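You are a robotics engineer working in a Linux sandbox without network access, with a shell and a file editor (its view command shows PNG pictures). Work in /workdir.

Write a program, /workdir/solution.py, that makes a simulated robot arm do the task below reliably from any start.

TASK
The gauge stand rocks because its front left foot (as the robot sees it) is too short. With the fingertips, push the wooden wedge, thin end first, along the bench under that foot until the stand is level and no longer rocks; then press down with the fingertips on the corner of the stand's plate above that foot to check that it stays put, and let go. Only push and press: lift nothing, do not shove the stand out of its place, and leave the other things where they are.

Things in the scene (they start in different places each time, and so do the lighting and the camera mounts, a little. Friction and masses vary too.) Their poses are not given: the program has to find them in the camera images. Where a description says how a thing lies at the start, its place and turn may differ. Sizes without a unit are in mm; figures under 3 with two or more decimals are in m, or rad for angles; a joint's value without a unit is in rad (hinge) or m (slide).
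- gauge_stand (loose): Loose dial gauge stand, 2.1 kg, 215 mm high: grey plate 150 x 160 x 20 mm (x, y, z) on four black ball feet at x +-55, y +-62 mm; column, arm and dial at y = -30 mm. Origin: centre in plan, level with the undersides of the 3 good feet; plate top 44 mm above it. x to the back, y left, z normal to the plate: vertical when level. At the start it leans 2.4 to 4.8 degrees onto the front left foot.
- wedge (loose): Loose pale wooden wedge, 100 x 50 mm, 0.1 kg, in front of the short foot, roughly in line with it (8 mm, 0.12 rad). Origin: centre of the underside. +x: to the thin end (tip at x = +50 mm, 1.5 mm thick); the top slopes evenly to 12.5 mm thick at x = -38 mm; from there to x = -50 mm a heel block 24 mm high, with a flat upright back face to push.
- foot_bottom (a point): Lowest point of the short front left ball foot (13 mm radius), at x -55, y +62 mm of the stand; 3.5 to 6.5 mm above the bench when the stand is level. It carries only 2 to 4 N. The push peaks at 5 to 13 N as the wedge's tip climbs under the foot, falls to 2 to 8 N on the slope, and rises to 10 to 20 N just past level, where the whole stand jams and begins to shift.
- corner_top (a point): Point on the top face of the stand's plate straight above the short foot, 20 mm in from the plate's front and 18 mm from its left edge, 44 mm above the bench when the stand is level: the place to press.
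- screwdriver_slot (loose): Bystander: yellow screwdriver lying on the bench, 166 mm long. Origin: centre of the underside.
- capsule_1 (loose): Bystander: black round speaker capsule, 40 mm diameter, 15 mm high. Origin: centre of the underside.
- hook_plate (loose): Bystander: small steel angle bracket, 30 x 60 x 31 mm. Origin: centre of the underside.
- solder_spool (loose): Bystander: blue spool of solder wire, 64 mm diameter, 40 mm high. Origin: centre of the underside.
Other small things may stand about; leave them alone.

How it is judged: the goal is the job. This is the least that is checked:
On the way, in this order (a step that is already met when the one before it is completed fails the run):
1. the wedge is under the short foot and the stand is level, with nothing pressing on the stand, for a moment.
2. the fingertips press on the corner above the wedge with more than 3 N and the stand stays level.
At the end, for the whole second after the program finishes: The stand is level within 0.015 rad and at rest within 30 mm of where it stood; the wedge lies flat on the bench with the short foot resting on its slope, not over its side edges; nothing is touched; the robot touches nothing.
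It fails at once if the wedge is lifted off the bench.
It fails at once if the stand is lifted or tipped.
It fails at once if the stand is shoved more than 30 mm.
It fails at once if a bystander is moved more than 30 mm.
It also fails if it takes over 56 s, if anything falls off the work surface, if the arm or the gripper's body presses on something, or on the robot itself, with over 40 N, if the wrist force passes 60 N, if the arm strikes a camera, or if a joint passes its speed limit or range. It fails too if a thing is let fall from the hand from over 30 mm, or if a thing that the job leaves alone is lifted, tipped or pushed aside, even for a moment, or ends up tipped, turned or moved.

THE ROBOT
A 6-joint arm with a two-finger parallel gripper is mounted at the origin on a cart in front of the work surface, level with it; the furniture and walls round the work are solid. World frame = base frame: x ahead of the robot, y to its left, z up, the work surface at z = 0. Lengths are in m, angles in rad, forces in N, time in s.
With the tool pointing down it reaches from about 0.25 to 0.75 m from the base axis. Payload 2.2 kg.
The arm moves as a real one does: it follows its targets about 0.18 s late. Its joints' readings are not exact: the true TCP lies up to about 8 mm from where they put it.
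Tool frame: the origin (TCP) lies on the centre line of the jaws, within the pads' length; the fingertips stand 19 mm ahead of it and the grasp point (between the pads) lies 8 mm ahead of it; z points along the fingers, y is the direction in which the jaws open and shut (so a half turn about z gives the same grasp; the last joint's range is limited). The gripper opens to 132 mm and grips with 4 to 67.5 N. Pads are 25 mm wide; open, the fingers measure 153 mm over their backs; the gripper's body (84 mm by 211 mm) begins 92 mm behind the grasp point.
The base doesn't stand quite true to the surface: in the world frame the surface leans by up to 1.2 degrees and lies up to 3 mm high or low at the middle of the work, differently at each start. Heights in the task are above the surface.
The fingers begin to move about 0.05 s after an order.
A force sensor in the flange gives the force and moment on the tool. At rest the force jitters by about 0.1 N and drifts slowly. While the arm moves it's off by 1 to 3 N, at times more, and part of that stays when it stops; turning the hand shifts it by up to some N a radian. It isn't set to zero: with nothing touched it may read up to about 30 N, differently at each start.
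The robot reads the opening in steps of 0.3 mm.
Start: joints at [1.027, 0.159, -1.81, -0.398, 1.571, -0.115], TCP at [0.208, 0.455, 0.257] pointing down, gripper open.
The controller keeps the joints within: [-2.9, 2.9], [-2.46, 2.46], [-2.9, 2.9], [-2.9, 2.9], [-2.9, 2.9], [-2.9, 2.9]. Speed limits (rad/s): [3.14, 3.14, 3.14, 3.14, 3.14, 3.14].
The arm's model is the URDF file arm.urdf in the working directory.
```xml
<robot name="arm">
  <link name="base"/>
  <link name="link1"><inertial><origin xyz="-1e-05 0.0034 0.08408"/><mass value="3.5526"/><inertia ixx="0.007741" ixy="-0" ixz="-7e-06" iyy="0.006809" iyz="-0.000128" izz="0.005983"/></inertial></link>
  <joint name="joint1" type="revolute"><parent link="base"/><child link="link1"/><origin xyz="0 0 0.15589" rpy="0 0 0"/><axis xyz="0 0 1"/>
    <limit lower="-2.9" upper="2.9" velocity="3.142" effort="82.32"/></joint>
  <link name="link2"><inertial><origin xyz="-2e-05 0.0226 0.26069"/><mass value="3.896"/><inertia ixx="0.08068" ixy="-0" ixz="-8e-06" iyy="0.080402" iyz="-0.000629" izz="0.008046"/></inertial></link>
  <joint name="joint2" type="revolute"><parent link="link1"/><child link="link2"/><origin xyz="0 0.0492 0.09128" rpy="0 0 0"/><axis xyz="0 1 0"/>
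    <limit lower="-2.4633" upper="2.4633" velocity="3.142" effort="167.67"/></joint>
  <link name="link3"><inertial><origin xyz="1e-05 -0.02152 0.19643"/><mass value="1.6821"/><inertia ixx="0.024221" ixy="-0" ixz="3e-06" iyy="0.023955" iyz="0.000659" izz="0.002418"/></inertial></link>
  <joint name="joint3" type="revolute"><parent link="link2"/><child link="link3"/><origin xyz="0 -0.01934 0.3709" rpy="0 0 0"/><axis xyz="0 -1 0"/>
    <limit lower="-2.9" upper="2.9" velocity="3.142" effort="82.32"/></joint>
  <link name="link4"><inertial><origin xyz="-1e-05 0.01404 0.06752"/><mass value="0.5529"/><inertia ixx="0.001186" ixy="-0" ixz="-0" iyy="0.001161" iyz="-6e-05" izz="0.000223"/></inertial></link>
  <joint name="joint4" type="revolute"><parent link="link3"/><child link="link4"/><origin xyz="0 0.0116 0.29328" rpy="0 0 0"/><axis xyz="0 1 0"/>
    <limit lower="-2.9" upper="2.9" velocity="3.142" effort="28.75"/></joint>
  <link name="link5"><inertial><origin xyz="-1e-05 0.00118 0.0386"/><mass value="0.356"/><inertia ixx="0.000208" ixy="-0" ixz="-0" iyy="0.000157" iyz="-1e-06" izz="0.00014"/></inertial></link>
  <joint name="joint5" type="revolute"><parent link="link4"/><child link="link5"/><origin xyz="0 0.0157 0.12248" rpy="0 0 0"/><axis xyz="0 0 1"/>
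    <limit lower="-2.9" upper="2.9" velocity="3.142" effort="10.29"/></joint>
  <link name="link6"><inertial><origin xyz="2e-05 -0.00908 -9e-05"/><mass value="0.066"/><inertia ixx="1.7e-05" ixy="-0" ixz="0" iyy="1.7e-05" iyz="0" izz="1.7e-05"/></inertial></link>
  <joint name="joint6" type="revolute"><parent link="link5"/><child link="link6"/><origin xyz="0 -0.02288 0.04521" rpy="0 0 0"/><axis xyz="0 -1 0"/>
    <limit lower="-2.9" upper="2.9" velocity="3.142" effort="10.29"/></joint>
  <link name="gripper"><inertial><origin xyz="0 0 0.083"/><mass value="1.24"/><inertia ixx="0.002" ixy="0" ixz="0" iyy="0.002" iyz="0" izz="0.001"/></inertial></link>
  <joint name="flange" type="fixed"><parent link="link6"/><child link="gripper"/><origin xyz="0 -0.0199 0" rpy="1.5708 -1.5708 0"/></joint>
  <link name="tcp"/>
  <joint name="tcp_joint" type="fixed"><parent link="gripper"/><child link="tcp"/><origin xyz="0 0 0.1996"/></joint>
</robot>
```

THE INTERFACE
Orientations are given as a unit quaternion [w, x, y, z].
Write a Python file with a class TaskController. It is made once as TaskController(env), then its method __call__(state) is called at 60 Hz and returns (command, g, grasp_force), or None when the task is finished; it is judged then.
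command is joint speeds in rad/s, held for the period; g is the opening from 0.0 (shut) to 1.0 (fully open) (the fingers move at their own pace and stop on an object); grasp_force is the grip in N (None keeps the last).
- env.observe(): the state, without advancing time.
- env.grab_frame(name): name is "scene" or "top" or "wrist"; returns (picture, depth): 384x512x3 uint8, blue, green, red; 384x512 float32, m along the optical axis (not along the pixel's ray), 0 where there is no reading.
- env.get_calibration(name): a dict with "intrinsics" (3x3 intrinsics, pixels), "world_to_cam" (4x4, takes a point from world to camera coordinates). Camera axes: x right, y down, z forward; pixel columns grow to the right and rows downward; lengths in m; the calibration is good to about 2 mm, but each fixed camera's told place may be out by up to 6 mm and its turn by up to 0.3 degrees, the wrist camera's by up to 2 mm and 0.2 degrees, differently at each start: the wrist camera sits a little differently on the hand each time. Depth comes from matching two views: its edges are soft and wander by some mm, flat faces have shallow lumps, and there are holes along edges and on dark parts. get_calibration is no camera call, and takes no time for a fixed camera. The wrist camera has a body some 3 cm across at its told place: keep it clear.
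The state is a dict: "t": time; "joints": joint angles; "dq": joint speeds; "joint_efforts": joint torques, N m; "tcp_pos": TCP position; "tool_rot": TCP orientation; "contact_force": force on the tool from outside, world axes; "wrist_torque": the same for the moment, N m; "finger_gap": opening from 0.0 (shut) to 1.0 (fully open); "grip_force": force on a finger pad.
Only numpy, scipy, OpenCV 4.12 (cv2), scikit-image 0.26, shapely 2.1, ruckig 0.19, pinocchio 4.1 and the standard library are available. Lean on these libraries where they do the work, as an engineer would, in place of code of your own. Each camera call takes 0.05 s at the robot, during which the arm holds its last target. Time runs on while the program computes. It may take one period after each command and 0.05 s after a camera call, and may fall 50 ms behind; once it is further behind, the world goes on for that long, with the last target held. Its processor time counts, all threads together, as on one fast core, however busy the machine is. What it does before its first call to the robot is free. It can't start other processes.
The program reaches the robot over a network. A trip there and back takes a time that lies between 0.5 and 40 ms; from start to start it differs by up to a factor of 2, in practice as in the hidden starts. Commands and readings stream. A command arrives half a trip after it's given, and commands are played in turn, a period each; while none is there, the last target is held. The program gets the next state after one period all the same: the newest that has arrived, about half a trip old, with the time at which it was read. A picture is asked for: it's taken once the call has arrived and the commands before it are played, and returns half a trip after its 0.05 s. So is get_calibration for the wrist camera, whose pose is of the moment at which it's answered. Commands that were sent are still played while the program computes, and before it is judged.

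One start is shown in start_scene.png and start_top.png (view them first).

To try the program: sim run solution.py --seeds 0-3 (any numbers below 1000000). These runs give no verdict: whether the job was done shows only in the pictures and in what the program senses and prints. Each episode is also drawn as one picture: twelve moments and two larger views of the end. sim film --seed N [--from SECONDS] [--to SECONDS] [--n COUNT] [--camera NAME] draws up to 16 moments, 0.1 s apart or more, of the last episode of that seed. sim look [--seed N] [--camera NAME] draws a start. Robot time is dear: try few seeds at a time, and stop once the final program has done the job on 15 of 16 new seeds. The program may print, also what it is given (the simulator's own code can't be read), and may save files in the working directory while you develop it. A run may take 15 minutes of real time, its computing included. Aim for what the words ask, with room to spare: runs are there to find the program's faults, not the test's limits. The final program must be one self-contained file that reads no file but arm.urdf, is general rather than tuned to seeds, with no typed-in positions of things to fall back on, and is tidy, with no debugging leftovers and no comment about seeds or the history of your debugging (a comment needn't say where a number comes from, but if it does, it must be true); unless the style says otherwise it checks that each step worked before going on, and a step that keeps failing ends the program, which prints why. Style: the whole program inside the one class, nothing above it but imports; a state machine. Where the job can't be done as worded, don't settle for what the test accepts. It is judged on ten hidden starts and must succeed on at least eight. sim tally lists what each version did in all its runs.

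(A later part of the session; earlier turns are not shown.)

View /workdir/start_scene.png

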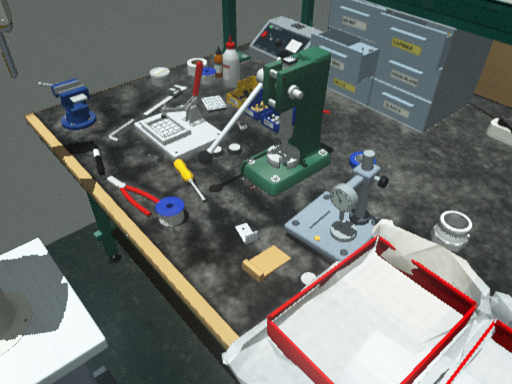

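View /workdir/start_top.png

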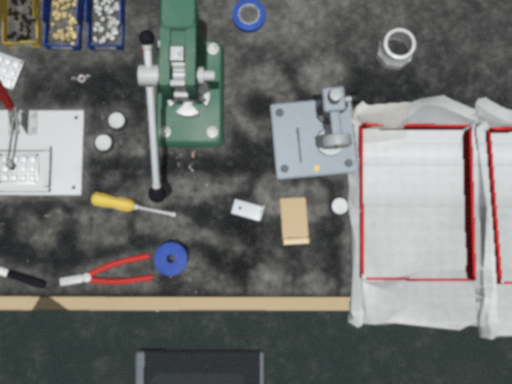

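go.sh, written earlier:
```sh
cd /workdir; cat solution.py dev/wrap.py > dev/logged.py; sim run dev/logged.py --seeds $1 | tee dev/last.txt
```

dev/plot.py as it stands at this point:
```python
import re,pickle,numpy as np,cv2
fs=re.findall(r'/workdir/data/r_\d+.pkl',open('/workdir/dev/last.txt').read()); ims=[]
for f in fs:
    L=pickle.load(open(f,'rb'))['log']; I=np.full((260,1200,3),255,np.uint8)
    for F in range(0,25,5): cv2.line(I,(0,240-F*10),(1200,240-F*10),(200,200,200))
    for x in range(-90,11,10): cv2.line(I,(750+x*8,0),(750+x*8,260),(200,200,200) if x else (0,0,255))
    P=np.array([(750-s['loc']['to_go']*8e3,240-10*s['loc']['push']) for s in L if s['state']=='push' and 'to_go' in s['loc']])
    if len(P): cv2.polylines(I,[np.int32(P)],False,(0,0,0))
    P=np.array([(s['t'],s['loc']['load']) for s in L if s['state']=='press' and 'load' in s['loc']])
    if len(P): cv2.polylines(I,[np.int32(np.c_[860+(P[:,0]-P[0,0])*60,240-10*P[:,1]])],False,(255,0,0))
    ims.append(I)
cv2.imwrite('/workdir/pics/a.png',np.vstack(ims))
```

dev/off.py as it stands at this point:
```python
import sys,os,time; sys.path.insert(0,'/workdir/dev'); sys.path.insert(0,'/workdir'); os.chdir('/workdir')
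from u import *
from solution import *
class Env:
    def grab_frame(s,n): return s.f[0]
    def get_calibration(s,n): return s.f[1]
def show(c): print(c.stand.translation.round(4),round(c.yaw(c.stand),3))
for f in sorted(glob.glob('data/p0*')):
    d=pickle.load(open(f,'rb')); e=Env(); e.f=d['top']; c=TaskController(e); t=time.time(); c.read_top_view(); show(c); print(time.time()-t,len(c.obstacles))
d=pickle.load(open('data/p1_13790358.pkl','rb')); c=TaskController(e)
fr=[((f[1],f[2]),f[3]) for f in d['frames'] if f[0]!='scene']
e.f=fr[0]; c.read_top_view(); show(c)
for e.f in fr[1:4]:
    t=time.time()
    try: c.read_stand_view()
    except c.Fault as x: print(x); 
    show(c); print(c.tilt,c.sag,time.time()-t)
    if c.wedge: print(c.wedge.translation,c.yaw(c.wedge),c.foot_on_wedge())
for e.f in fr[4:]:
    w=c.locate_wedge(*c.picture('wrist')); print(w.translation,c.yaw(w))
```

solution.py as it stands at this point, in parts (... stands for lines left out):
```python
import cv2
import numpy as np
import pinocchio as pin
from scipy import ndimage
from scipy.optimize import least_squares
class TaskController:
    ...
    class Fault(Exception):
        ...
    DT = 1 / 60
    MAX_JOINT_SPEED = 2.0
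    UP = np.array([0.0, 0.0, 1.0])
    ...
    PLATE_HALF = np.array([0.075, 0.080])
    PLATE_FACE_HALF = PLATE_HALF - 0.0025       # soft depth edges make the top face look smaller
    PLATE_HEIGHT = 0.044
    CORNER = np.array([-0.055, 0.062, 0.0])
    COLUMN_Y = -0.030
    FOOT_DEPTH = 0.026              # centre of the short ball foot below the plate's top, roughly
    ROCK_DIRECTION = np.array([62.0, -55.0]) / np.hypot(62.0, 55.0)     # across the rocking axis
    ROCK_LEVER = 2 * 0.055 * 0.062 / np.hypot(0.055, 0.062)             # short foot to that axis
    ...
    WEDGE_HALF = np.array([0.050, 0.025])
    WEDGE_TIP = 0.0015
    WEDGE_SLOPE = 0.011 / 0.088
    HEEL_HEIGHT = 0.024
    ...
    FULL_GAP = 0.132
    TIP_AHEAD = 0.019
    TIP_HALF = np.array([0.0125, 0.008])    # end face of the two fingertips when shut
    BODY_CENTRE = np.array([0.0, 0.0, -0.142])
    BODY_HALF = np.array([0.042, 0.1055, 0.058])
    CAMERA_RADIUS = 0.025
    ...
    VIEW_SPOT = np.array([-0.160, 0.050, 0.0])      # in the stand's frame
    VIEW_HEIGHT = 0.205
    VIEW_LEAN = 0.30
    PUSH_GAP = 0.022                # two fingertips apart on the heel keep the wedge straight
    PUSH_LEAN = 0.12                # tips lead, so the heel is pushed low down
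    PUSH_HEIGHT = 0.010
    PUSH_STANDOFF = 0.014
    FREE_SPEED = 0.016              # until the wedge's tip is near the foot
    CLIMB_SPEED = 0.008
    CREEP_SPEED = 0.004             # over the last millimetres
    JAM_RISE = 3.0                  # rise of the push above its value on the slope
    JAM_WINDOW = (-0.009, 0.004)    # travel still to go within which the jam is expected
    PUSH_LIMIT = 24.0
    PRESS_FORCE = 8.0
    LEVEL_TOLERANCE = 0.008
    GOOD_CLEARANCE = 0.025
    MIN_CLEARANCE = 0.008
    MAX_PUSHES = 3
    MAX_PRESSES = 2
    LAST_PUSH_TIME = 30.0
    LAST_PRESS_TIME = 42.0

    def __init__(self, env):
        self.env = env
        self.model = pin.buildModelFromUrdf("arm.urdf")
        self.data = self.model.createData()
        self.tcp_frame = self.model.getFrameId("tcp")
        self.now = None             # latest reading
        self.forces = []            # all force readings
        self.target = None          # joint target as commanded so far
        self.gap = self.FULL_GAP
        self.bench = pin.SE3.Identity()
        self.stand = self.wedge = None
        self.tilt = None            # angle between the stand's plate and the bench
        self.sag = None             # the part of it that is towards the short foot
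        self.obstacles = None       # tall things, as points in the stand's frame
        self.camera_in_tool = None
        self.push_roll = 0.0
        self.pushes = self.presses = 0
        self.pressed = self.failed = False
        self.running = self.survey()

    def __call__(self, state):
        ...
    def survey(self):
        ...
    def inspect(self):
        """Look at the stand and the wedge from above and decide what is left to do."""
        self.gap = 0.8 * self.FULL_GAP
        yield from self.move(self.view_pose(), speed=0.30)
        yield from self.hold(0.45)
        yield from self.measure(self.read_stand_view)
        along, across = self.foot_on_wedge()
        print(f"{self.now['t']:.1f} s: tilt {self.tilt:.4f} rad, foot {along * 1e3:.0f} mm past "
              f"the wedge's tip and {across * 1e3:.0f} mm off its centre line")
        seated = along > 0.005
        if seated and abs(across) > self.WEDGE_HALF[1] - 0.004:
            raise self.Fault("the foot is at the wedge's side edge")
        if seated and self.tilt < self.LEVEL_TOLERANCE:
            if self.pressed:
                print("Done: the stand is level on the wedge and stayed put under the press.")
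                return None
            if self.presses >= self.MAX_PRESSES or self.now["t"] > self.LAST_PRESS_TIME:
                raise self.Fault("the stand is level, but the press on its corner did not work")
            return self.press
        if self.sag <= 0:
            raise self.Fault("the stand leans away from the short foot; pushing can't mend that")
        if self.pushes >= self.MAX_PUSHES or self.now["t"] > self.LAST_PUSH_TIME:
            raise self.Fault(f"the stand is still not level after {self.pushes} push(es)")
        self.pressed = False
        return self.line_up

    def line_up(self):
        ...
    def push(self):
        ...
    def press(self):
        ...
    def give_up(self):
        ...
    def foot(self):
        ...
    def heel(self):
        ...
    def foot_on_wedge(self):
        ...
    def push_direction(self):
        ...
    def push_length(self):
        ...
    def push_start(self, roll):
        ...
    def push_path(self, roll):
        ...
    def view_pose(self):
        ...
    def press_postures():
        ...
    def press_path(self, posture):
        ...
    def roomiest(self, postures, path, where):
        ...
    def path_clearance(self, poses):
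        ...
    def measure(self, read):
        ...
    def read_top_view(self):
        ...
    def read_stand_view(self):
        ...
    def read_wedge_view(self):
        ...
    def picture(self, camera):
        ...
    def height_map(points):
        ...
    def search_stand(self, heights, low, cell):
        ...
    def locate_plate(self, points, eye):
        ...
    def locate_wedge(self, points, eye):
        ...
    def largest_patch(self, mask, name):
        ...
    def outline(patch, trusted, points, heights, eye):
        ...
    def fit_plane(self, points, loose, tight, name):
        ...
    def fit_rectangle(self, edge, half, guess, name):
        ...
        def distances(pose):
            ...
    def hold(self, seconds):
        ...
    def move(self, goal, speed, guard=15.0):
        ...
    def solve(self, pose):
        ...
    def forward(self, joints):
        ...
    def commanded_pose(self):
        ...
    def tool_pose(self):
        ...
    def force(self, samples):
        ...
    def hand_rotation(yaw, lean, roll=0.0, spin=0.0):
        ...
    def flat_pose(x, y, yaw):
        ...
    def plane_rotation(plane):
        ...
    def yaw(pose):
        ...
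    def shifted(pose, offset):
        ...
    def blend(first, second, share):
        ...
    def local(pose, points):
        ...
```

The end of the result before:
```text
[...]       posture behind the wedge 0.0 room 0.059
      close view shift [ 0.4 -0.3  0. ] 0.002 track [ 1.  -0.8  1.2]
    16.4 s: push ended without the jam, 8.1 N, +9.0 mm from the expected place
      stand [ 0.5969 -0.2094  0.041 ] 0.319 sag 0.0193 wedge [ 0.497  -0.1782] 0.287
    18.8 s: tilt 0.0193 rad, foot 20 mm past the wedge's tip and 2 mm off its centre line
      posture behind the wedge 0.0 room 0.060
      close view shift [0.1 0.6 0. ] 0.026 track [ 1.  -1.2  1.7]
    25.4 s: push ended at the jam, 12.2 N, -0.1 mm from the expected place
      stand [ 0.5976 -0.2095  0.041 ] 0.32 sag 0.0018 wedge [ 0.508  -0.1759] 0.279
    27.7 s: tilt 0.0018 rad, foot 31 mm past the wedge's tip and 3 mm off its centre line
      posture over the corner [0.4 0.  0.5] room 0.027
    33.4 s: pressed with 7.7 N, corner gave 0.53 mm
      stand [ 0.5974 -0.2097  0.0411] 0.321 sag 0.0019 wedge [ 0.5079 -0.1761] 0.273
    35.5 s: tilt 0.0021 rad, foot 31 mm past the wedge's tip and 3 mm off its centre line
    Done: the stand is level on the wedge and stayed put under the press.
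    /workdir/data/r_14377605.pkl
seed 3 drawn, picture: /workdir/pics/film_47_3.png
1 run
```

```bash
cd /workdir; python - <<'E'
s=open('solution.py').read()
def rep(a,b):
    global s
    assert s.count(a)==1,a
    s=s.replace(a,b)
rep('''        print(f"{self.now['t']:.1f} s: tilt {self.tilt:.4f} rad, foot {along * 1e3:.0f} mm past "
              f"the wedge's tip and {across * 1e3:.0f} mm off its centre line")
''','''        if self.home is None:
            self.home = self.stand.translation.copy()
        moved = np.linalg.norm(self.stand.translation - self.home)
        print(f"{self.now['t']:.1f} s: stand tilted {self.tilt:.4f} rad, moved {moved * 1e3:.0f} mm; "
              f"foot {along * 1e3:+.0f} mm along the wedge, {across * 1e3:+.0f} mm off its middle")
        if moved > self.MAX_SHIFT:
            raise self.Fault("the stand is sliding out of its place")
''')
rep("    GOOD_CLEARANCE =","    MAX_SHIFT = 0.020\n    GOOD_CLEARANCE =")
rep("        self.tilt = None ","        self.home = None            # where the stand stood before it was touched\n        self.tilt = None ")
open('solution.py','w').write(s)
E
sed -n 1,330p solution.py; sim run solution.py --seeds 100-107
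```

```text
import cv2
import numpy as np
import pinocchio as pin
from scipy import ndimage
from scipy.optimize import least_squares


class TaskController:
    """Wedges the short foot of the gauge stand level, then presses on that corner as a check.

    State machine (a state is a generator: it yields joint targets and returns the next state):

        survey -> inspect -> line_up -> push -> inspect -> press -> inspect -> end

    `inspect` measures the stand and the wedge with the wrist camera and decides what comes next.
    A Fault raised in any state leads to `give_up`. Poses are in the bench frame, whose z = 0
    plane is the measured surface of the bench.
    """

    class Fault(Exception):
        """A step did not work and can't be tried again."""

    DT = 1 / 60
    MAX_JOINT_SPEED = 2.0
    UP = np.array([0.0, 0.0, 1.0])

    # Stand, in a frame at the centre of the plate's top face.
    PLATE_HALF = np.array([0.075, 0.080])
    PLATE_FACE_HALF = PLATE_HALF - 0.0025       # soft depth edges make the top face look smaller
    PLATE_HEIGHT = 0.044
    CORNER = np.array([-0.055, 0.062, 0.0])
    COLUMN_Y = -0.030
    FOOT_DEPTH = 0.026              # centre of the short ball foot below the plate's top, roughly
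    ROCK_DIRECTION = np.array([62.0, -55.0]) / np.hypot(62.0, 55.0)     # across the rocking axis
    ROCK_LEVER = 2 * 0.055 * 0.062 / np.hypot(0.055, 0.062)             # short foot to that axis

    # Wedge.
    WEDGE_HALF = np.array([0.050, 0.025])
    WEDGE_TIP = 0.0015
    WEDGE_SLOPE = 0.011 / 0.088
    HEEL_HEIGHT = 0.024

    # Hand, in the tool frame.
    FULL_GAP = 0.132
    TIP_AHEAD = 0.019
    TIP_HALF = np.array([0.0125, 0.008])    # end face of the two fingertips when shut
    BODY_CENTRE = np.array([0.0, 0.0, -0.142])
    BODY_HALF = np.array([0.042, 0.1055, 0.058])
    CAMERA_RADIUS = 0.025

    # How the job is done.
    VIEW_SPOT = np.array([-0.160, 0.050, 0.0])      # in the stand's frame
    VIEW_HEIGHT = 0.205
    VIEW_LEAN = 0.30
    PUSH_GAP = 0.022                # two fingertips apart on the heel keep the wedge straight
    PUSH_LEAN = 0.12                # tips lead, so the heel is pushed low down
    PUSH_HEIGHT = 0.010
    PUSH_STANDOFF = 0.014
    FREE_SPEED = 0.016              # until the wedge's tip is near the foot
    CLIMB_SPEED = 0.008
    CREEP_SPEED = 0.004             # over the last millimetres
    JAM_RISE = 3.0                  # rise of the push above its value on the slope
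    JAM_WINDOW = (-0.009, 0.004)    # travel still to go within which the jam is expected
    PUSH_LIMIT = 24.0
    PRESS_FORCE = 8.0
    LEVEL_TOLERANCE = 0.008
    MAX_SHIFT = 0.020
    GOOD_CLEARANCE = 0.025
    MIN_CLEARANCE = 0.008
    MAX_PUSHES = 3
    MAX_PRESSES = 2
    LAST_PUSH_TIME = 30.0
    LAST_PRESS_TIME = 42.0

    def __init__(self, env):
        self.env = env
        self.model = pin.buildModelFromUrdf("arm.urdf")
        self.data = self.model.createData()
        self.tcp_frame = self.model.getFrameId("tcp")
        self.now = None             # latest reading
        self.forces = []            # all force readings
        self.target = None          # joint target as commanded so far
        self.gap = self.FULL_GAP
        self.bench = pin.SE3.Identity()
        self.stand = self.wedge = None
        self.home = None            # where the stand stood before it was touched
        self.tilt = None            # angle between the stand's plate and the bench
        self.sag = None             # the part of it that is towards the short foot
        self.obstacles = None       # tall things, as points in the stand's frame
        self.camera_in_tool = None
        self.push_roll = 0.0
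        self.pushes = self.presses = 0
        self.pressed = self.failed = False
        self.running = self.survey()

    def __call__(self, state):
        self.now = state
        self.forces.append(np.array(state["contact_force"]))
        if self.target is None:
            self.target = np.array(state["joints"], float)
        while self.running is not None:
            try:
                goal = next(self.running)
            except StopIteration as finished:
                self.running = finished.value() if finished.value else None
            except self.Fault as fault:
                print(f"Stopped at {state['t']:.1f} s: {fault}")
                self.running = None if self.failed else self.give_up()
                self.failed = True
            else:
                speed = (goal - self.target) / self.DT
                speed /= max(1.0, np.abs(speed).max() / self.MAX_JOINT_SPEED)
                self.target = self.target + speed * self.DT
                return speed, self.gap / self.FULL_GAP, 20.0
        return None

    # ------------------------------------------------------------------ states

    def survey(self):
        """Find the bench, the stand and the tall things round it with the top camera."""
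        yield from self.hold(0.1)
        camera = pin.SE3(np.array(self.env.get_calibration("wrist")["world_to_cam"])).inverse()
        self.camera_in_tool = self.tool_pose().actInv(camera.translation)
        yield from self.measure(self.read_top_view)
        return self.inspect

    def inspect(self):
        """Look at the stand and the wedge from above and decide what is left to do."""
        self.gap = 0.8 * self.FULL_GAP
        yield from self.move(self.view_pose(), speed=0.30)
        yield from self.hold(0.45)
        yield from self.measure(self.read_stand_view)
        along, across = self.foot_on_wedge()
        if self.home is None:
            self.home = self.stand.translation.copy()
        moved = np.linalg.norm(self.stand.translation - self.home)
        print(f"{self.now['t']:.1f} s: stand tilted {self.tilt:.4f} rad, moved {moved * 1e3:.0f} mm; "
              f"foot {along * 1e3:+.0f} mm along the wedge, {across * 1e3:+.0f} mm off its middle")
        if moved > self.MAX_SHIFT:
            raise self.Fault("the stand is sliding out of its place")
        seated = along > 0.005
        if seated and abs(across) > self.WEDGE_HALF[1] - 0.004:
            raise self.Fault("the foot is at the wedge's side edge")
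        if seated and self.tilt < self.LEVEL_TOLERANCE:
            if self.pressed:
                print("Done: the stand is level on the wedge and stayed put under the press.")
                return None
            if self.presses >= self.MAX_PRESSES or self.now["t"] > self.LAST_PRESS_TIME:
                raise self.Fault("the stand is level, but the press on its corner did not work")
            return self.press
        if self.sag <= 0:
            raise self.Fault("the stand leans away from the short foot; pushing can't mend that")
        if self.pushes >= self.MAX_PUSHES or self.now["t"] > self.LAST_PUSH_TIME:
            raise self.Fault(f"the stand is still not level after {self.pushes} push(es)")
        self.pressed = False
        return self.line_up

    def line_up(self):
        """Bring the fingertips down behind the heel, aimed at the short foot."""
        self.gap = self.PUSH_GAP
        self.push_roll = self.roomiest((0.0, 0.08, 0.16), self.push_path, "behind the wedge")
        hover, _ = self.push_path(self.push_roll)
        yield from self.move(hover, speed=0.15)
        yield from self.hold(0.45)
        yield from self.measure(self.read_wedge_view)
        yield from self.move(self.push_start(self.push_roll), speed=0.045, guard=8.0)
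        yield from self.hold(0.35)
        return self.push

    def push(self):
        """Drive the wedge in until the rising force says that the fourth foot has landed."""
        self.pushes += 1
        start, direction, length = self.commanded_pose(), self.push_direction(), self.push_length()
        origin = self.push_start(self.push_roll).translation
        climb = self.ROCK_LEVER * self.sag / self.WEDGE_SLOPE
        zero = self.force(12)
        sent = speed = 0.0
        on_slope = np.inf
        deadline = self.now["t"] + 16.0
        while True:
            to_go = length - (self.tool_pose().translation - origin) @ direction
            push = (zero - self.force(4)) @ direction
            if to_go < self.JAM_WINDOW[1]:
                on_slope = min(on_slope, push)
            jammed = push > on_slope + self.JAM_RISE
            if (jammed or push > self.PUSH_LIMIT or to_go < self.JAM_WINDOW[0]
                    or self.now["t"] > deadline):
                break
            wanted = (self.FREE_SPEED if to_go > climb + 0.004 else
                      self.CLIMB_SPEED if to_go > 0.007 else self.CREEP_SPEED)
            speed += np.clip(wanted - speed, -0.05 * self.DT, 0.05 * self.DT)
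            sent += speed * self.DT
            yield self.solve(self.shifted(start, sent * direction))
        print(f"{self.now['t']:.1f} s: push ended {'at' if jammed else 'without'} the jam, "
              f"{push:.1f} N, {-to_go * 1e3:+.1f} mm from the expected place")
        clear = self.shifted(self.commanded_pose(), -0.012 * direction)
        yield from self.move(clear, speed=0.03, guard=np.inf)
        yield from self.move(self.shifted(clear, 0.05 * self.UP), speed=0.10)
        return self.inspect

    def press(self):
        """Press on the corner above the wedge with the shut fingertips, then let go."""
        self.presses += 1
        self.gap = 0.0
        posture = self.roomiest(self.press_postures(), self.press_path, "over the corner")
        above, contact = self.press_path(posture)
        yield from self.move(above, speed=0.15)
        near = self.shifted(contact, 0.006 * self.UP)
        yield from self.move(near, speed=0.05, guard=8.0)
        yield from self.hold(0.35)
        zero = self.force(12)
        depth = held = 0.0
        touch_height = None
        deadline = self.now["t"] + 6.0
        while held < 1.0 and depth < 0.014 and self.now["t"] < deadline:
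            load = (self.force(3) - zero)[2]
            height = self.tool_pose().translation[2]
            if touch_height is None and load > 2.0:
                touch_height = height
            held = held + self.DT if load > 0.65 * self.PRESS_FORCE else 0.0
            if touch_height is None:
                depth += 0.003 * self.DT
            else:
                depth += np.clip(0.0002 * (self.PRESS_FORCE - load), -0.003, 0.003) * self.DT
            yield self.solve(self.shifted(near, -depth * self.UP))
        if held >= 1.0:
            give = touch_height - height
            print(f"{self.now['t']:.1f} s: pressed with {load:.1f} N, corner gave {give * 1e3:.2f} mm")
            self.pressed = give < 0.001
        yield from self.move(above, speed=0.06, guard=np.inf)
        return self.inspect

    def give_up(self):
        """Lift the hand off whatever it may be touching and end."""
        pose = self.commanded_pose()
        if pose.translation[2] < 0.12:
            away = -0.008 * pose.rotation[:, 0] + 0.04 * self.UP
            yield from self.move(self.shifted(pose, away), speed=0.05, guard=np.inf)
        yield from self.hold(0.3)

    # ---------------------------------------------------------------- planning

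    def foot(self):
        """Place in plan of the short foot."""
        return self.stand.act(self.CORNER - self.FOOT_DEPTH * self.UP) * [1, 1, 0]

    def heel(self):
        """Middle of the lower edge of the wedge's back face."""
        return self.wedge.act(np.array([-self.WEDGE_HALF[0], 0.0, 0.0]))

    def foot_on_wedge(self):
        """How far the foot is past the wedge's tip, and how far off its centre line."""
        x, y, _ = self.wedge.actInv(self.foot())
        return self.WEDGE_HALF[0] - x, y

    def push_direction(self):
        """Towards the foot while the wedge is free; along the wedge once it bears the foot."""
        if self.foot_on_wedge()[0] > 0:
            return self.wedge.rotation[:, 0].copy()
        line = self.foot() - self.heel()
        return line / np.linalg.norm(line)

    def push_length(self):
        """Travel from the start of the push at which the stand is expected to be level."""
        rise = self.ROCK_LEVER * self.sag
        if self.foot_on_wedge()[0] > 0:
            return self.PUSH_STANDOFF + rise / self.WEDGE_SLOPE
        to_foot = np.linalg.norm(self.foot() - self.heel()) - 2 * self.WEDGE_HALF[0]
        return self.PUSH_STANDOFF + to_foot + (rise - self.WEDGE_TIP) / self.WEDGE_SLOPE

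    def push_start(self, roll):
        """Front edges of the fingertips just behind the heel, the lower one at PUSH_HEIGHT."""
        direction = self.push_direction()
        height = self.PUSH_HEIGHT + roll * (self.PUSH_GAP / 2 + self.TIP_HALF[1])
        rotation = self.hand_rotation(np.arctan2(direction[1], direction[0]), self.PUSH_LEAN, roll)
        spot = self.heel() - self.PUSH_STANDOFF * direction + height * self.UP
        return pin.SE3(rotation, spot - rotation @ [self.TIP_HALF[0], 0.0, self.TIP_AHEAD])

    def push_path(self, roll):
        """Poses above the start of the push and at its expected end."""
        start = self.push_start(roll)
        return (self.shifted(start, 0.045 * self.UP),
                self.shifted(start, self.push_length() * self.push_direction()))

    def view_pose(self):
        spot = self.stand.act(self.VIEW_SPOT)
        spot[2] = self.VIEW_HEIGHT
        return pin.SE3(self.hand_rotation(self.yaw(self.stand), self.VIEW_LEAN), spot)

    @staticmethod
    def press_postures():
        """(lean, roll, spin) of the hand for the press, the most upright and least turned first."""
        postures = [(lean, roll, spin) for lean in (0.1, 0.25, 0.4, 0.55)
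                    for roll in (0.0, -0.15, 0.15) for spin in np.arange(-1.5, 1.6, 0.25)]
        return sorted(postures, key=lambda posture: np.abs(posture) @ [1.0, 1.5, 0.3])

    def press_path(self, posture):
        """Poses above the corner and with the lowest part of the fingertips on it."""
        rotation = self.hand_rotation(self.yaw(self.stand), *posture)
        lowest = np.r_[self.TIP_HALF * np.clip(-10 * rotation[2, :2], -0.7, 0.7), self.TIP_AHEAD]
        contact = pin.SE3(rotation, self.stand.act(self.CORNER) - rotation @ lowest)
        return self.shifted(contact, -0.04 * rotation[:, 2]), contact

    def roomiest(self, postures, path, where):
        """The first posture whose path has room to spare, or else the one with the most room."""
        here, rooms = self.commanded_pose(), []
        for posture in postures:
            rooms.append(self.path_clearance([here, *path(posture)]))
            if rooms[-1] > self.GOOD_CLEARANCE:
                break
        if max(rooms) < self.MIN_CLEARANCE:
            raise self.Fault(f"there is no room for the hand {where}")
        return postures[np.argmax(rooms)]

    def path_clearance(self, poses):
        """Least distance of the gripper's body and the wrist camera from the tall things."""
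        stand = self.flat_pose(*self.stand.translation[:2], self.yaw(self.stand))
        least = np.inf
        for first, second in zip(poses, poses[1:]):
            for share in (0.25, 0.5, 0.75, 1.0):
                points = self.local(stand.actInv(self.blend(first, second, share)), self.obstacles)
                outside = np.maximum(np.abs(points - self.BODY_CENTRE) - self.BODY_HALF, 0.0)
                body = np.linalg.norm(outside, axis=1).min()
                camera = np.linalg.norm(points - self.camera_in_tool, axis=1).min()
                least = min(least, body, camera - self.CAMERA_RADIUS)
        return least

    # -------------------------------------------------------------- perception

    def measure(self, read):
seed 100: ran (27.35 s, 0.48 s of it while the program computed)
  peaks (forces smoothed over 0.04 s; joint_speed as a share of its limit): {'wrist_N': 13.04, 'joint_speed': 0.54}
  printed:
    3.6 s: stand tilted 0.0587 rad, moved 0 mm; foot -49 mm along the wedge, -12 mm off its middle
    16.6 s: push ended at the jam, 8.5 N, +3.1 mm from the expected place
    18.9 s: stand tilted 0.0021 rad, moved 2 mm; foot +27 mm along the wedge, +0 mm off its middle
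    23.9 s: pressed with 7.5 N, corner gave 0.47 mm
    26.0 s: stand tilted 0.0013 rad, moved 2 mm; foot +27 mm along the wedge, +0 mm off its middle
    Done: the stand is level on the wedge and stayed put under the press.
seed 101: ran (25.37 s, 0.44 s of it while the program computed)
  peaks (forces smoothed over 0.04 s; joint_speed as a share of its limit): {'wrist_N': 29.16, 'joint_speed': 0.57}
  printed:
    3.4 s: stand tilted 0.0615 rad, moved 0 mm; foot -21 mm along the wedge, -4 mm off its middle
    14.5 s: push ended at the jam, 7.3 N, +3.1 mm from the expected place
    16.8 s: stand tilted 0.0009 rad, moved 2 mm; foot +28 mm along the wedge, -0 mm off its middle
    21.9 s: pressed with 7.5 N, corner gave 0.45 mm
    24.1 s: stand tilted 0.0018 rad, moved 2 mm; foot +29 mm along the wedge, +0 mm off its middle
    Done: the stand is level on the wedge and stayed put under the press.
seed 102: ran (28.45 s, 0.42 s of it while the program computed)
  peaks (forces smoothed over 0.04 s; joint_speed as a share of its limit): {'wrist_N': 19.29, 'joint_speed': 0.5}
  printed:
    3.5 s: stand tilted 0.0658 rad, moved 0 mm; foot -37 mm along the wedge, -17 mm off its middle
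    15.8 s: push ended at the jam, 10.7 N, +1.0 mm from the expected place
    18.2 s: stand tilted 0.0016 rad, moved 2 mm; foot +31 mm along the wedge, +0 mm off its middle
    24.0 s: pressed with 8.1 N, corner gave 0.25 mm
    27.1 s: stand tilted 0.0024 rad, moved 2 mm; foot +31 mm along the wedge, +1 mm off its middle
    Done: the stand is level on the wedge and stayed put under the press.
seed 103: ran (26.82 s, 0.38 s of it while the program computed)
  peaks (forces smoothed over 0.04 s; joint_speed as a share of its limit): {'wrist_N': 10.37, 'joint_speed': 0.56}
  printed:
    3.5 s: stand tilted 0.0463 rad, moved 0 mm; foot -47 mm along the wedge, +11 mm off its middle
    15.2 s: push ended at the jam, 7.8 N, +2.9 mm from the expected place
    17.6 s: stand tilted 0.0007 rad, moved 1 mm; foot +20 mm along the wedge, +1 mm off its middle
    23.1 s: pressed with 7.7 N, corner gave 0.42 mm
    25.5 s: stand tilted 0.0016 rad, moved 1 mm; foot +20 mm along the wedge, +1 mm off its middle
    Done: the stand is level on the wedge and stayed put under the press.
seed 104: ran (26.76 s, 0.47 s of it while the program computed)
  peaks (forces smoothed over 0.04 s; joint_speed as a share of its limit): {'wrist_N': 24.89, 'joint_speed': 0.52}
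  printed:
    3.3 s: stand tilted 0.0544 rad, moved 0 mm; foot -28 mm along the wedge, -5 mm off its middle
    14.3 s: push ended at the jam, 11.6 N, +2.3 mm from the expected place
    16.7 s: stand tilted 0.0040 rad, moved 2 mm; foot +24 mm along the wedge, -0 mm off its middle
    22.7 s: pressed with 6.6 N, corner gave 0.38 mm
    25.4 s: stand tilted 0.0036 rad, moved 2 mm; foot +23 mm along the wedge, -1 mm off its middle
    Done: the stand is level on the wedge and stayed put under the press.
seed 105: ran (28.07 s, 0.36 s of it while the program computed)
  peaks (forces smoothed over 0.04 s; joint_speed as a share of its limit): {'wrist_N': 11.48, 'joint_speed': 0.51}
  printed:
    3.5 s: stand tilted 0.0621 rad, moved 0 mm; foot -55 mm along the wedge, +16 mm off its middle
    16.9 s: push ended at the jam, 8.5 N, +2.0 mm from the expected place
    19.2 s: stand tilted 0.0025 rad, moved 2 mm; foot +29 mm along the wedge, +0 mm off its middle
    24.6 s: pressed with 6.8 N, corner gave 0.47 mm
    26.8 s: stand tilted 0.0020 rad, moved 2 mm; foot +29 mm along the wedge, -0 mm off its middle
    Done: the stand is level on the wedge and stayed put under the press.
seed 106: ran (31.63 s, 0.47 s of it while the program computed)
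  peaks (forces smoothed over 0.04 s; joint_speed as a share of its limit): {'wrist_N': 18.22, 'joint_speed': 0.49}
  printed:
    3.5 s: stand tilted 0.0761 rad, moved 0 mm; foot -49 mm along the wedge, -4 mm off its middle
    17.7 s: push ended at the jam, 10.4 N, +1.9 mm from the expected place
    20.0 s: stand tilted 0.0027 rad, moved 3 mm; foot +38 mm along the wedge, +0 mm off its middle
    26.9 s: pressed with 8.0 N, corner gave 0.19 mm
    30.3 s: stand tilted 0.0014 rad, moved 3 mm; foot +38 mm along the wedge, +2 mm off its middle
    Done: the stand is level on the wedge and stayed put under the press.
seed 107: ran (25.4 s, 0.47 s of it while the program computed)
  peaks (forces smoothed over 0.04 s; joint_speed as a share of its limit): {'wrist_N': 12.46, 'joint_speed': 0.49}
  printed:
    3.4 s: stand tilted 0.0482 rad, moved 0 mm; foot -38 mm along the wedge, -1 mm off its middle
    14.3 s: push ended at the jam, 8.9 N, +1.6 mm from the expected place
    16.6 s: stand tilted 0.0022 rad, moved 2 mm; foot +20 mm along the wedge, -1 mm off its middle
    21.7 s: pressed with 7.5 N, corner gave 0.44 mm
    24.1 s: stand tilted 0.0016 rad, moved 1 mm; foot +21 mm along the wedge, -0 mm off its middle
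    Done: the stand is level on the wedge and stayed put under the press.
seed 100 drawn, picture: /workdir/pics/film_55_100.png
seed 101 drawn, picture: /workdir/pics/film_55_101.png
seed 102 drawn, picture: /workdir/pics/film_55_102.png
seed 103 drawn, picture: /workdir/pics/film_55_103.png
seed 104 drawn, picture: /workdir/pics/film_55_104.png
seed 105 drawn, picture: /workdir/pics/film_55_105.png
seed 106 drawn, picture: /workdir/pics/film_55_106.png
seed 107 drawn, picture: /workdir/pics/film_55_107.png
8 run
```

```bash
cd /workdir; bash dev/go.sh 101 | head -8; cat > dev/fz.py <<'E'
import re,pickle,numpy as np,sys
for f in sys.argv[1:] or re.findall(r'/workdir/data/r_\d+.pkl',open('/workdir/dev/last.txt').read()):
    L=pickle.load(open(f,'rb'))['log']; F=np.array([s['contact_force'] for s in L]); i0=[i for i,s in enumerate(L) if s['state']=='push'][0]; F-=F[i0-10:i0].mean(0)
    i=np.linalg.norm(F,axis=1).argmax(); print(f)
    for j in range(i-30,i+60,5): s=L[j]; print('%.2f'%s['t'],s['state'],F[j].round(1),(s['tcp_pos']*1e3).round(1),'%.1f'%(s['loc'].get('to_go',0)*1e3))
E
python dev/fz.py; python dev/fz.py data/r_14377605.pkl data/r_14284368.pkl
```

```text
seed 101: ran (25.37 s, 0.44 s of it while the program computed)
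  peaks (forces smoothed over 0.04 s; joint_speed as a share of its limit): {'wrist_N': 29.16, 'joint_speed': 0.57}
  printed:
      stand [ 0.5544 -0.2159  0.0411] -0.058 sag 0.0615 wedge [ 0.4341 -0.1446] -0.055
    3.4 s: stand tilted 0.0615 rad, moved 0 mm; foot -21 mm along the wedge, -4 mm off its middle
      posture behind the wedge 0.0 room 0.062
      close view shift [0.1 0.2 0. ] -0.008 track [ 1.1 -1.1  1.1]
    14.5 s: push ended at the jam, 7.3 N, +3.1 mm from the expected place
/workdir/data/r_14483094.pkl
9.42 push [-7.3  1.2  5.5] [ 388.6 -141.9   22.3] 29.8
9.50 push [-10.    1.6   7.9] [ 388.8 -141.9   22.3] 29.5
9.58 push [-11.5   1.6   9.1] [ 389.1 -141.9   22.2] 29.3
9.67 push [-14.    1.8  11.4] [ 389.3 -142.    22.1] 29.1
9.75 push [-17.3   2.6  15. ] [ 389.5 -142.    22. ] 28.9
9.83 push [-19.8   2.9  17.1] [ 389.7 -142.    21.9] 28.6
9.92 push [-22.4   3.3  20.4] [ 390.  -142.1   21.8] 28.3
10.00 push [-18.5   2.5  15.8] [ 390.6 -142.2   21.9] 27.7
10.08 push [-11.3   1.4   7.1] [ 391.9 -142.4   22. ] 26.4
10.17 push [-5.8  0.2  0.3] [ 393.4 -142.6   22.1] 24.9
10.25 push [-5.2  0.3 -0.5] [ 394.4 -142.7   22.2] 23.9
10.33 push [-6.4  0.6  1. ] [ 395.  -142.7   22.1] 23.3
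10.42 push [-7.7  0.5  2.9] [ 395.5 -142.8   22.1] 22.8
10.50 push [-9.3  0.6  5. ] [ 396.1 -142.8   22. ] 22.2
10.58 push [-10.6   1.1   7. ] [ 396.6 -142.8   22. ] 21.7
10.67 push [-12.1   1.2   9. ] [ 397.2 -142.9   22. ] 21.1
10.75 push [-13.4   1.   10.8] [ 397.7 -142.9   21.9] 20.6
10.83 push [-13.5   1.1  11.4] [ 398.3 -143.    21.9] 20.0
data/r_14377605.pkl
11.67 push [-4.5 -0.9  1.6] [ 413.9 -204.7   22.3] 14.1
11.75 push [-7.3 -1.2  3.7] [ 414.2 -204.7   22.3] 13.8
11.83 push [-10.   -1.3   6.3] [ 414.5 -204.7   22.3] 13.6
11.92 push [-11.2  -1.5   7.4] [ 414.7 -204.7   22.2] 13.3
12.00 push [-13.1  -1.6   9.2] [ 415.  -204.8   22.1] 13.1
12.08 push [-16.5  -1.5  11.8] [ 415.2 -204.8   22.1] 12.9
12.17 push [-18.2  -1.9  13.6] [ 415.5 -204.8   22. ] 12.6
12.25 push [-14.4  -2.5   9.5] [ 416.1 -204.7   22. ] 12.0
12.33 push [-12.2  -2.7   7.3] [ 417.1 -204.6   22.1] 11.1
12.42 push [-10.6  -2.6   5.9] [ 417.9 -204.3   22.1] 10.2
12.50 push [-9.3 -2.7  4.6] [ 418.7 -204.1   22.1] 9.3
12.58 push [-9.1 -2.5  4.1] [ 419.5 -203.8   22.1] 8.5
12.67 push [-9.  -2.8  3.8] [ 420.2 -203.6   22.1] 7.8
12.75 push [-8.7 -3.1  3.8] [ 420.9 -203.4   22.1] 7.1
12.83 push [-8.8 -3.1  3.7] [ 421.5 -203.1   22.2] 6.4
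12.92 push [-8.3 -2.8  3.4] [ 422.1 -202.9   22.2] 5.8
13.00 push [-8.3 -2.7  3.2] [ 422.7 -202.8   22.2] 5.2
13.08 push [-8.5 -2.8  3.3] [ 423.1 -202.6   22.2] 4.8
data/r_14284368.pkl
9.22 push [-0.8 -0.1 -0.7] [ 420.2 -110.    21.8] 19.9
9.30 push [-2.7  0.3  0.9] [ 420.7 -110.    21.8] 19.4
9.38 push [-5.1  0.7  3.3] [ 421.1 -110.1   21.7] 19.1
9.47 push [-7.5  0.8  5. ] [ 421.4 -110.1   21.6] 18.7
9.55 push [-9.1  1.2  6.3] [ 421.7 -110.1   21.4] 18.4
9.63 push [-11.    1.4   7.7] [ 422.  -110.2   21.3] 18.1
9.72 push [-12.1   1.5   9. ] [ 422.3 -110.2   21.1] 17.8
9.80 push [-9.7  1.2  5.9] [ 423.  -110.3   21.1] 17.1
9.88 push [-7.3  0.8  2.2] [ 423.9 -110.4   21.2] 16.2
9.97 push [-5.7  0.6 -0.1] [ 424.8 -110.4   21.3] 15.3
10.05 push [-5.1  0.6 -0.8] [ 425.7 -110.5   21.4] 14.5
10.13 push [-4.4  0.8 -0.6] [ 426.8 -110.6   21.7] 13.4
10.22 push [-4.2  0.4 -0.6] [ 427.8 -110.8   21.9] 12.3
10.30 push [-4.3  0.4 -0.6] [ 428.7 -110.9   22.1] 11.4
10.38 push [-4.5  0.6 -0.7] [ 429.5 -111.    22.2] 10.6
10.47 push [-4.3  0.7 -1.1] [ 430.3 -111.1   22.3] 9.8
10.55 push [-4.3  0.8 -1.1] [ 431.  -111.1   22.4] 9.1
10.63 push [-4.4  0.5 -1.1] [ 431.7 -111.2   22.4] 8.4
```

```bash
cd /workdir; cat > dev/stiff.py <<'E'
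import pickle,numpy as np,pinocchio as pin
exec(open('solution.py').read()); c=TaskController(None)
L=pickle.load(open('data/p1_13790358.pkl','rb'))['log']
def J(q): return pin.computeFrameJacobian(c.model,c.data,q,c.tcp_frame,pin.LOCAL_WORLD_ALIGNED)
a=[s for s in L if 13.4<s['t']][-8:]; a0=[s for s in L if 7.5<s['t']<7.75]; b=[s for s in L if 12.15<s['t']<12.3]
m=lambda S,f:np.mean([f(s) for s in S],0)
for a in (a,a0):
    dq=m(b,lambda s:s['joints']-s['qc'])-m(a,lambda s:s['joints']-s['qc']); F=m(b,lambda s:s['contact_force'])-m(a,lambda s:s['contact_force'])
    tau=J(b[0]['joints'])[:3].T@F; print(dq*1e3,tau,tau/dq)
L=pickle.load(open('data/r_14483094.pkl','rb'))['log']; F=np.array([s['contact_force'] for s in L]); i0=[i for i,s in enumerate(L) if s['state']=='push'][0]; F-=F[i0-10:i0].mean(0)
for j in range(i0,len(L),9):
    s=L[j]
    if s['state']=='push': print('%.2f'%s['t'],F[j].round(1),(s['tcp_pos']*1e3).round(1),'%.1f'%(s['loc'].get('to_go',0)*1e3))
E
python dev/stiff.py
```

```text
[-0.0047324  -3.04834564  0.09997736 -1.28347686  0.44125638  0.00320759] [-1.05977503e-01 -7.05382946e+00 -1.04682822e+00 -1.24063448e+00
  1.05937267e-01 -3.21737259e-06] [ 2.23940471e+04  2.31398611e+03 -1.04706530e+04  9.66620055e+02
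  2.40080987e+02 -1.00304914e+00]
[-0.13979367 -2.41342981 -1.54435079 -1.70311808  0.03290923 -0.04798064] [-7.37553490e-02 -6.91014882e+00 -1.09191801e+00 -1.19286197e+00
  1.14583055e-01 -3.18023717e-06] [5.27601495e+02 2.86320687e+03 7.07040145e+02 7.00398866e+02
 3.48179063e+03 6.62816795e-02]
6.32 [-0.3 -0.  -0.1] [ 356.1 -139.    22.4] 62.3
6.47 [ 0.2 -0.2 -0.1] [ 356.1 -138.9   22.3] 62.4
6.62 [ 0.1 -0.1 -0.1] [ 356.1 -138.9   22.3] 62.4
6.77 [-0.   0.3 -0.2] [ 356.4 -138.    21.7] 62.1
6.92 [ 0.1 -0.3  0.2] [ 359.  -138.4   20.8] 59.6
7.07 [ 0.2 -0.2 -0.1] [ 361.5 -138.7   20.4] 57.1
7.22 [-0.3  0.1 -0.3] [ 364.6 -139.4   21.4] 53.9
7.37 [-0.7  0.1 -0.5] [ 367.3 -139.8   22. ] 51.1
7.52 [-0.3  0.2 -0.6] [ 369.8 -140.1   22.2] 48.6
7.67 [-1.9  0.3  0.7] [ 372.  -140.2   22.2] 46.4
7.82 [-0.5  0.3 -0.3] [ 374.5 -140.5   22.2] 43.9
7.97 [-0.9  0.4 -0.9] [ 377.  -140.8   22.3] 41.4
8.12 [-0.6 -0.1 -0.5] [ 378.8 -141.    22.4] 39.6
8.27 [-0.5  0.  -0.9] [ 380.1 -141.1   22.4] 38.3
8.42 [-0.1  0.2 -0.8] [ 381.4 -141.2   22.4] 37.0
8.57 [-0.2  0.2 -0.5] [ 382.5 -141.3   22.4] 35.9
8.72 [-0.3 -0.1 -0.7] [ 383.8 -141.4   22.5] 34.6
8.87 [-0.5 -0.2 -0.7] [ 384.9 -141.4   22.5] 33.4
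9.02 [-0.3 -0.  -0.4] [ 386.1 -141.6   22.5] 32.2
9.17 [-0.4  0.2 -0.5] [ 387.3 -141.7   22.5] 31.0
9.32 [-3.6  0.7  1.8] [ 388.2 -141.8   22.4] 30.2
9.47 [-8.8  1.5  6.6] [ 388.7 -141.9   22.3] 29.6
9.62 [-13.    1.8  10.2] [ 389.2 -141.9   22.1] 29.2
9.77 [-16.5   2.1  13.4] [ 389.5 -142.    21.9] 28.8
9.92 [-22.4   3.3  20.4] [ 390.  -142.1   21.8] 28.3
10.07 [-12.8   1.8   9. ] [ 391.6 -142.3   21.9] 26.7
10.22 [-5.4  0.2 -0.4] [ 394.  -142.7   22.2] 24.3
10.37 [-6.7  0.4  1.7] [ 395.2 -142.7   22.1] 23.1
10.52 [-9.5  0.5  5.3] [ 396.2 -142.8   22. ] 22.1
10.67 [-12.1   1.2   9. ] [ 397.2 -142.9   22. ] 21.1
10.82 [-14.6   1.4  12.5] [ 398.2 -143.    21.9] 20.1
10.97 [-10.    0.7   6.2] [ 399.6 -143.1   22. ] 18.7
11.12 [-9.9  0.5  6.2] [ 400.9 -143.2   22. ] 17.4
11.27 [-11.9   0.8   8.5] [ 402.1 -143.3   22. ] 16.2
11.42 [-14.5   1.9  11.9] [ 403.1 -143.4   21.9] 15.2
11.57 [-9.3  0.5  4.8] [ 404.5 -143.5   22. ] 13.8
11.72 [-8.8  0.2  3.9] [ 405.8 -143.6   22. ] 12.4
11.87 [-9.2  0.5  4.6] [ 407.1 -143.6   22. ] 11.2
12.02 [-9.1  0.7  4.6] [ 408.3 -143.8   22.1] 10.0
12.17 [-8.6  0.4  4.3] [ 409.5 -143.8   22. ] 8.8
12.32 [-7.8  0.5  3.6] [ 410.7 -143.9   22.1] 7.5
12.47 [-7.1  0.5  2.6] [ 412.  -144.    22.1] 6.3
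12.62 [-6.4  0.   1.2] [ 413.1 -144.    22.1] 5.2
12.77 [-6.1  0.4  0.8] [ 413.9 -144.1   22.2] 4.4
12.92 [-5.6  0.3  0.4] [ 414.5 -144.1   22.2] 3.7
13.07 [-5.6  0.3 -0.1] [ 415.1 -144.1   22.2] 3.2
13.22 [-4.8  0.1 -0.7] [ 415.8 -144.1   22.2] 2.5
13.37 [-4.4  0.6 -1.3] [ 417.  -144.4   22.6] 1.3
13.52 [-4.5  0.3 -1.3] [ 418.  -144.5   22.9] 0.2
13.67 [-4.9  0.5 -1.4] [ 418.7 -144.6   22.9] -0.5
13.82 [-5.7  0.5 -1.4] [ 419.2 -144.6   22.9] -1.0
13.97 [-6.   0.6 -1.7] [ 419.7 -144.7   22.9] -1.5
14.12 [-6.   0.6 -1.7] [ 420.2 -144.7   22.8] -1.9
14.27 [-6.2  0.4 -1.7] [ 420.7 -144.7   22.8] -2.4
14.42 [-6.7  0.5 -1.8] [ 421.1 -144.7   22.8] -2.9
14.57 [-8.   0.6 -1.6] [ 421.6 -144.7   22.7] 0.0
14.72 [-7.8  0.3 -1.7] [ 421.7 -144.7   22.7] 0.0
14.87 [0.7 0.4 0.2] [ 420.9 -143.9   24.2] 0.0
15.02 [ 0.4  0.4 -0.3] [ 414.6 -142.1   23.3] 0.0
15.17 [ 0.1  0.1 -1.7] [ 412.6 -143.    28.4] 0.0
15.32 [ 0.1 -0.2 -0.4] [ 411.  -142.8   47.8] 0.0
```

```bash
cd /workdir; cat > dev/stiff2.py <<'E'
import numpy as np,pinocchio as pin
exec(open('solution.py').read()); c=TaskController(None)
for K in ([3000,2700,2000,800,400,400],[3000,2700,1000,700,400,400]):
  for x,y,yaw in ((.39,-.14,-.05),(.55,-.12,-.2),(.42,-.2,.35),(.36,-.2,.4)):
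    out=[]
    for lean in (.12,.3,.45,.6):
        c.target=np.array([-.3,.6,-2.1,-1.3,1.57,-.3]); R=c.hand_rotation(yaw,lean); q=c.solve(pin.SE3(R,np.array([x,y,.025])))
        J=pin.computeFrameJacobian(c.model,c.data,q,c.tcp_frame,pin.LOCAL_WORLD_ALIGNED); p=R@[.0125,0,.019]
        J=J[:3]-pin.skew(p)@J[3:]; Rz=pin.rpy.rpyToMatrix(0,0,yaw); J=Rz.T@J
        S=np.linalg.inv(J@np.diag(1/np.array(K))@J.T); pin.forwardKinematics(c.model,c.data,q)
        out.append('%.2f k%.0f j4 %s q3 %.2f|'%(-S[2,0]/S[0,0],S[0,0]/1e3,c.data.oMi[4].translation[[0,2]].round(2),q[2]))
    print(*out)
E
python dev/stiff2.py
```

```text
Traceback (most recent call last):
  File "/workdir/dev/stiff2.py", line 7, in <module>
    c.target=np.array([-.3,.6,-2.1,-1.3,1.57,-.3]); R=c.hand_rotation(yaw,lean); q=c.solve(pin.SE3(R,np.array([x,y,.025])))
                                                                                   ~~~~~~~^^^^^^^^^^^^^^^^^^^^^^^^^^^^^^^^^
  File "<string>", line 525, in solve
TaskController.Fault: a pose is out of the arm's reach
```

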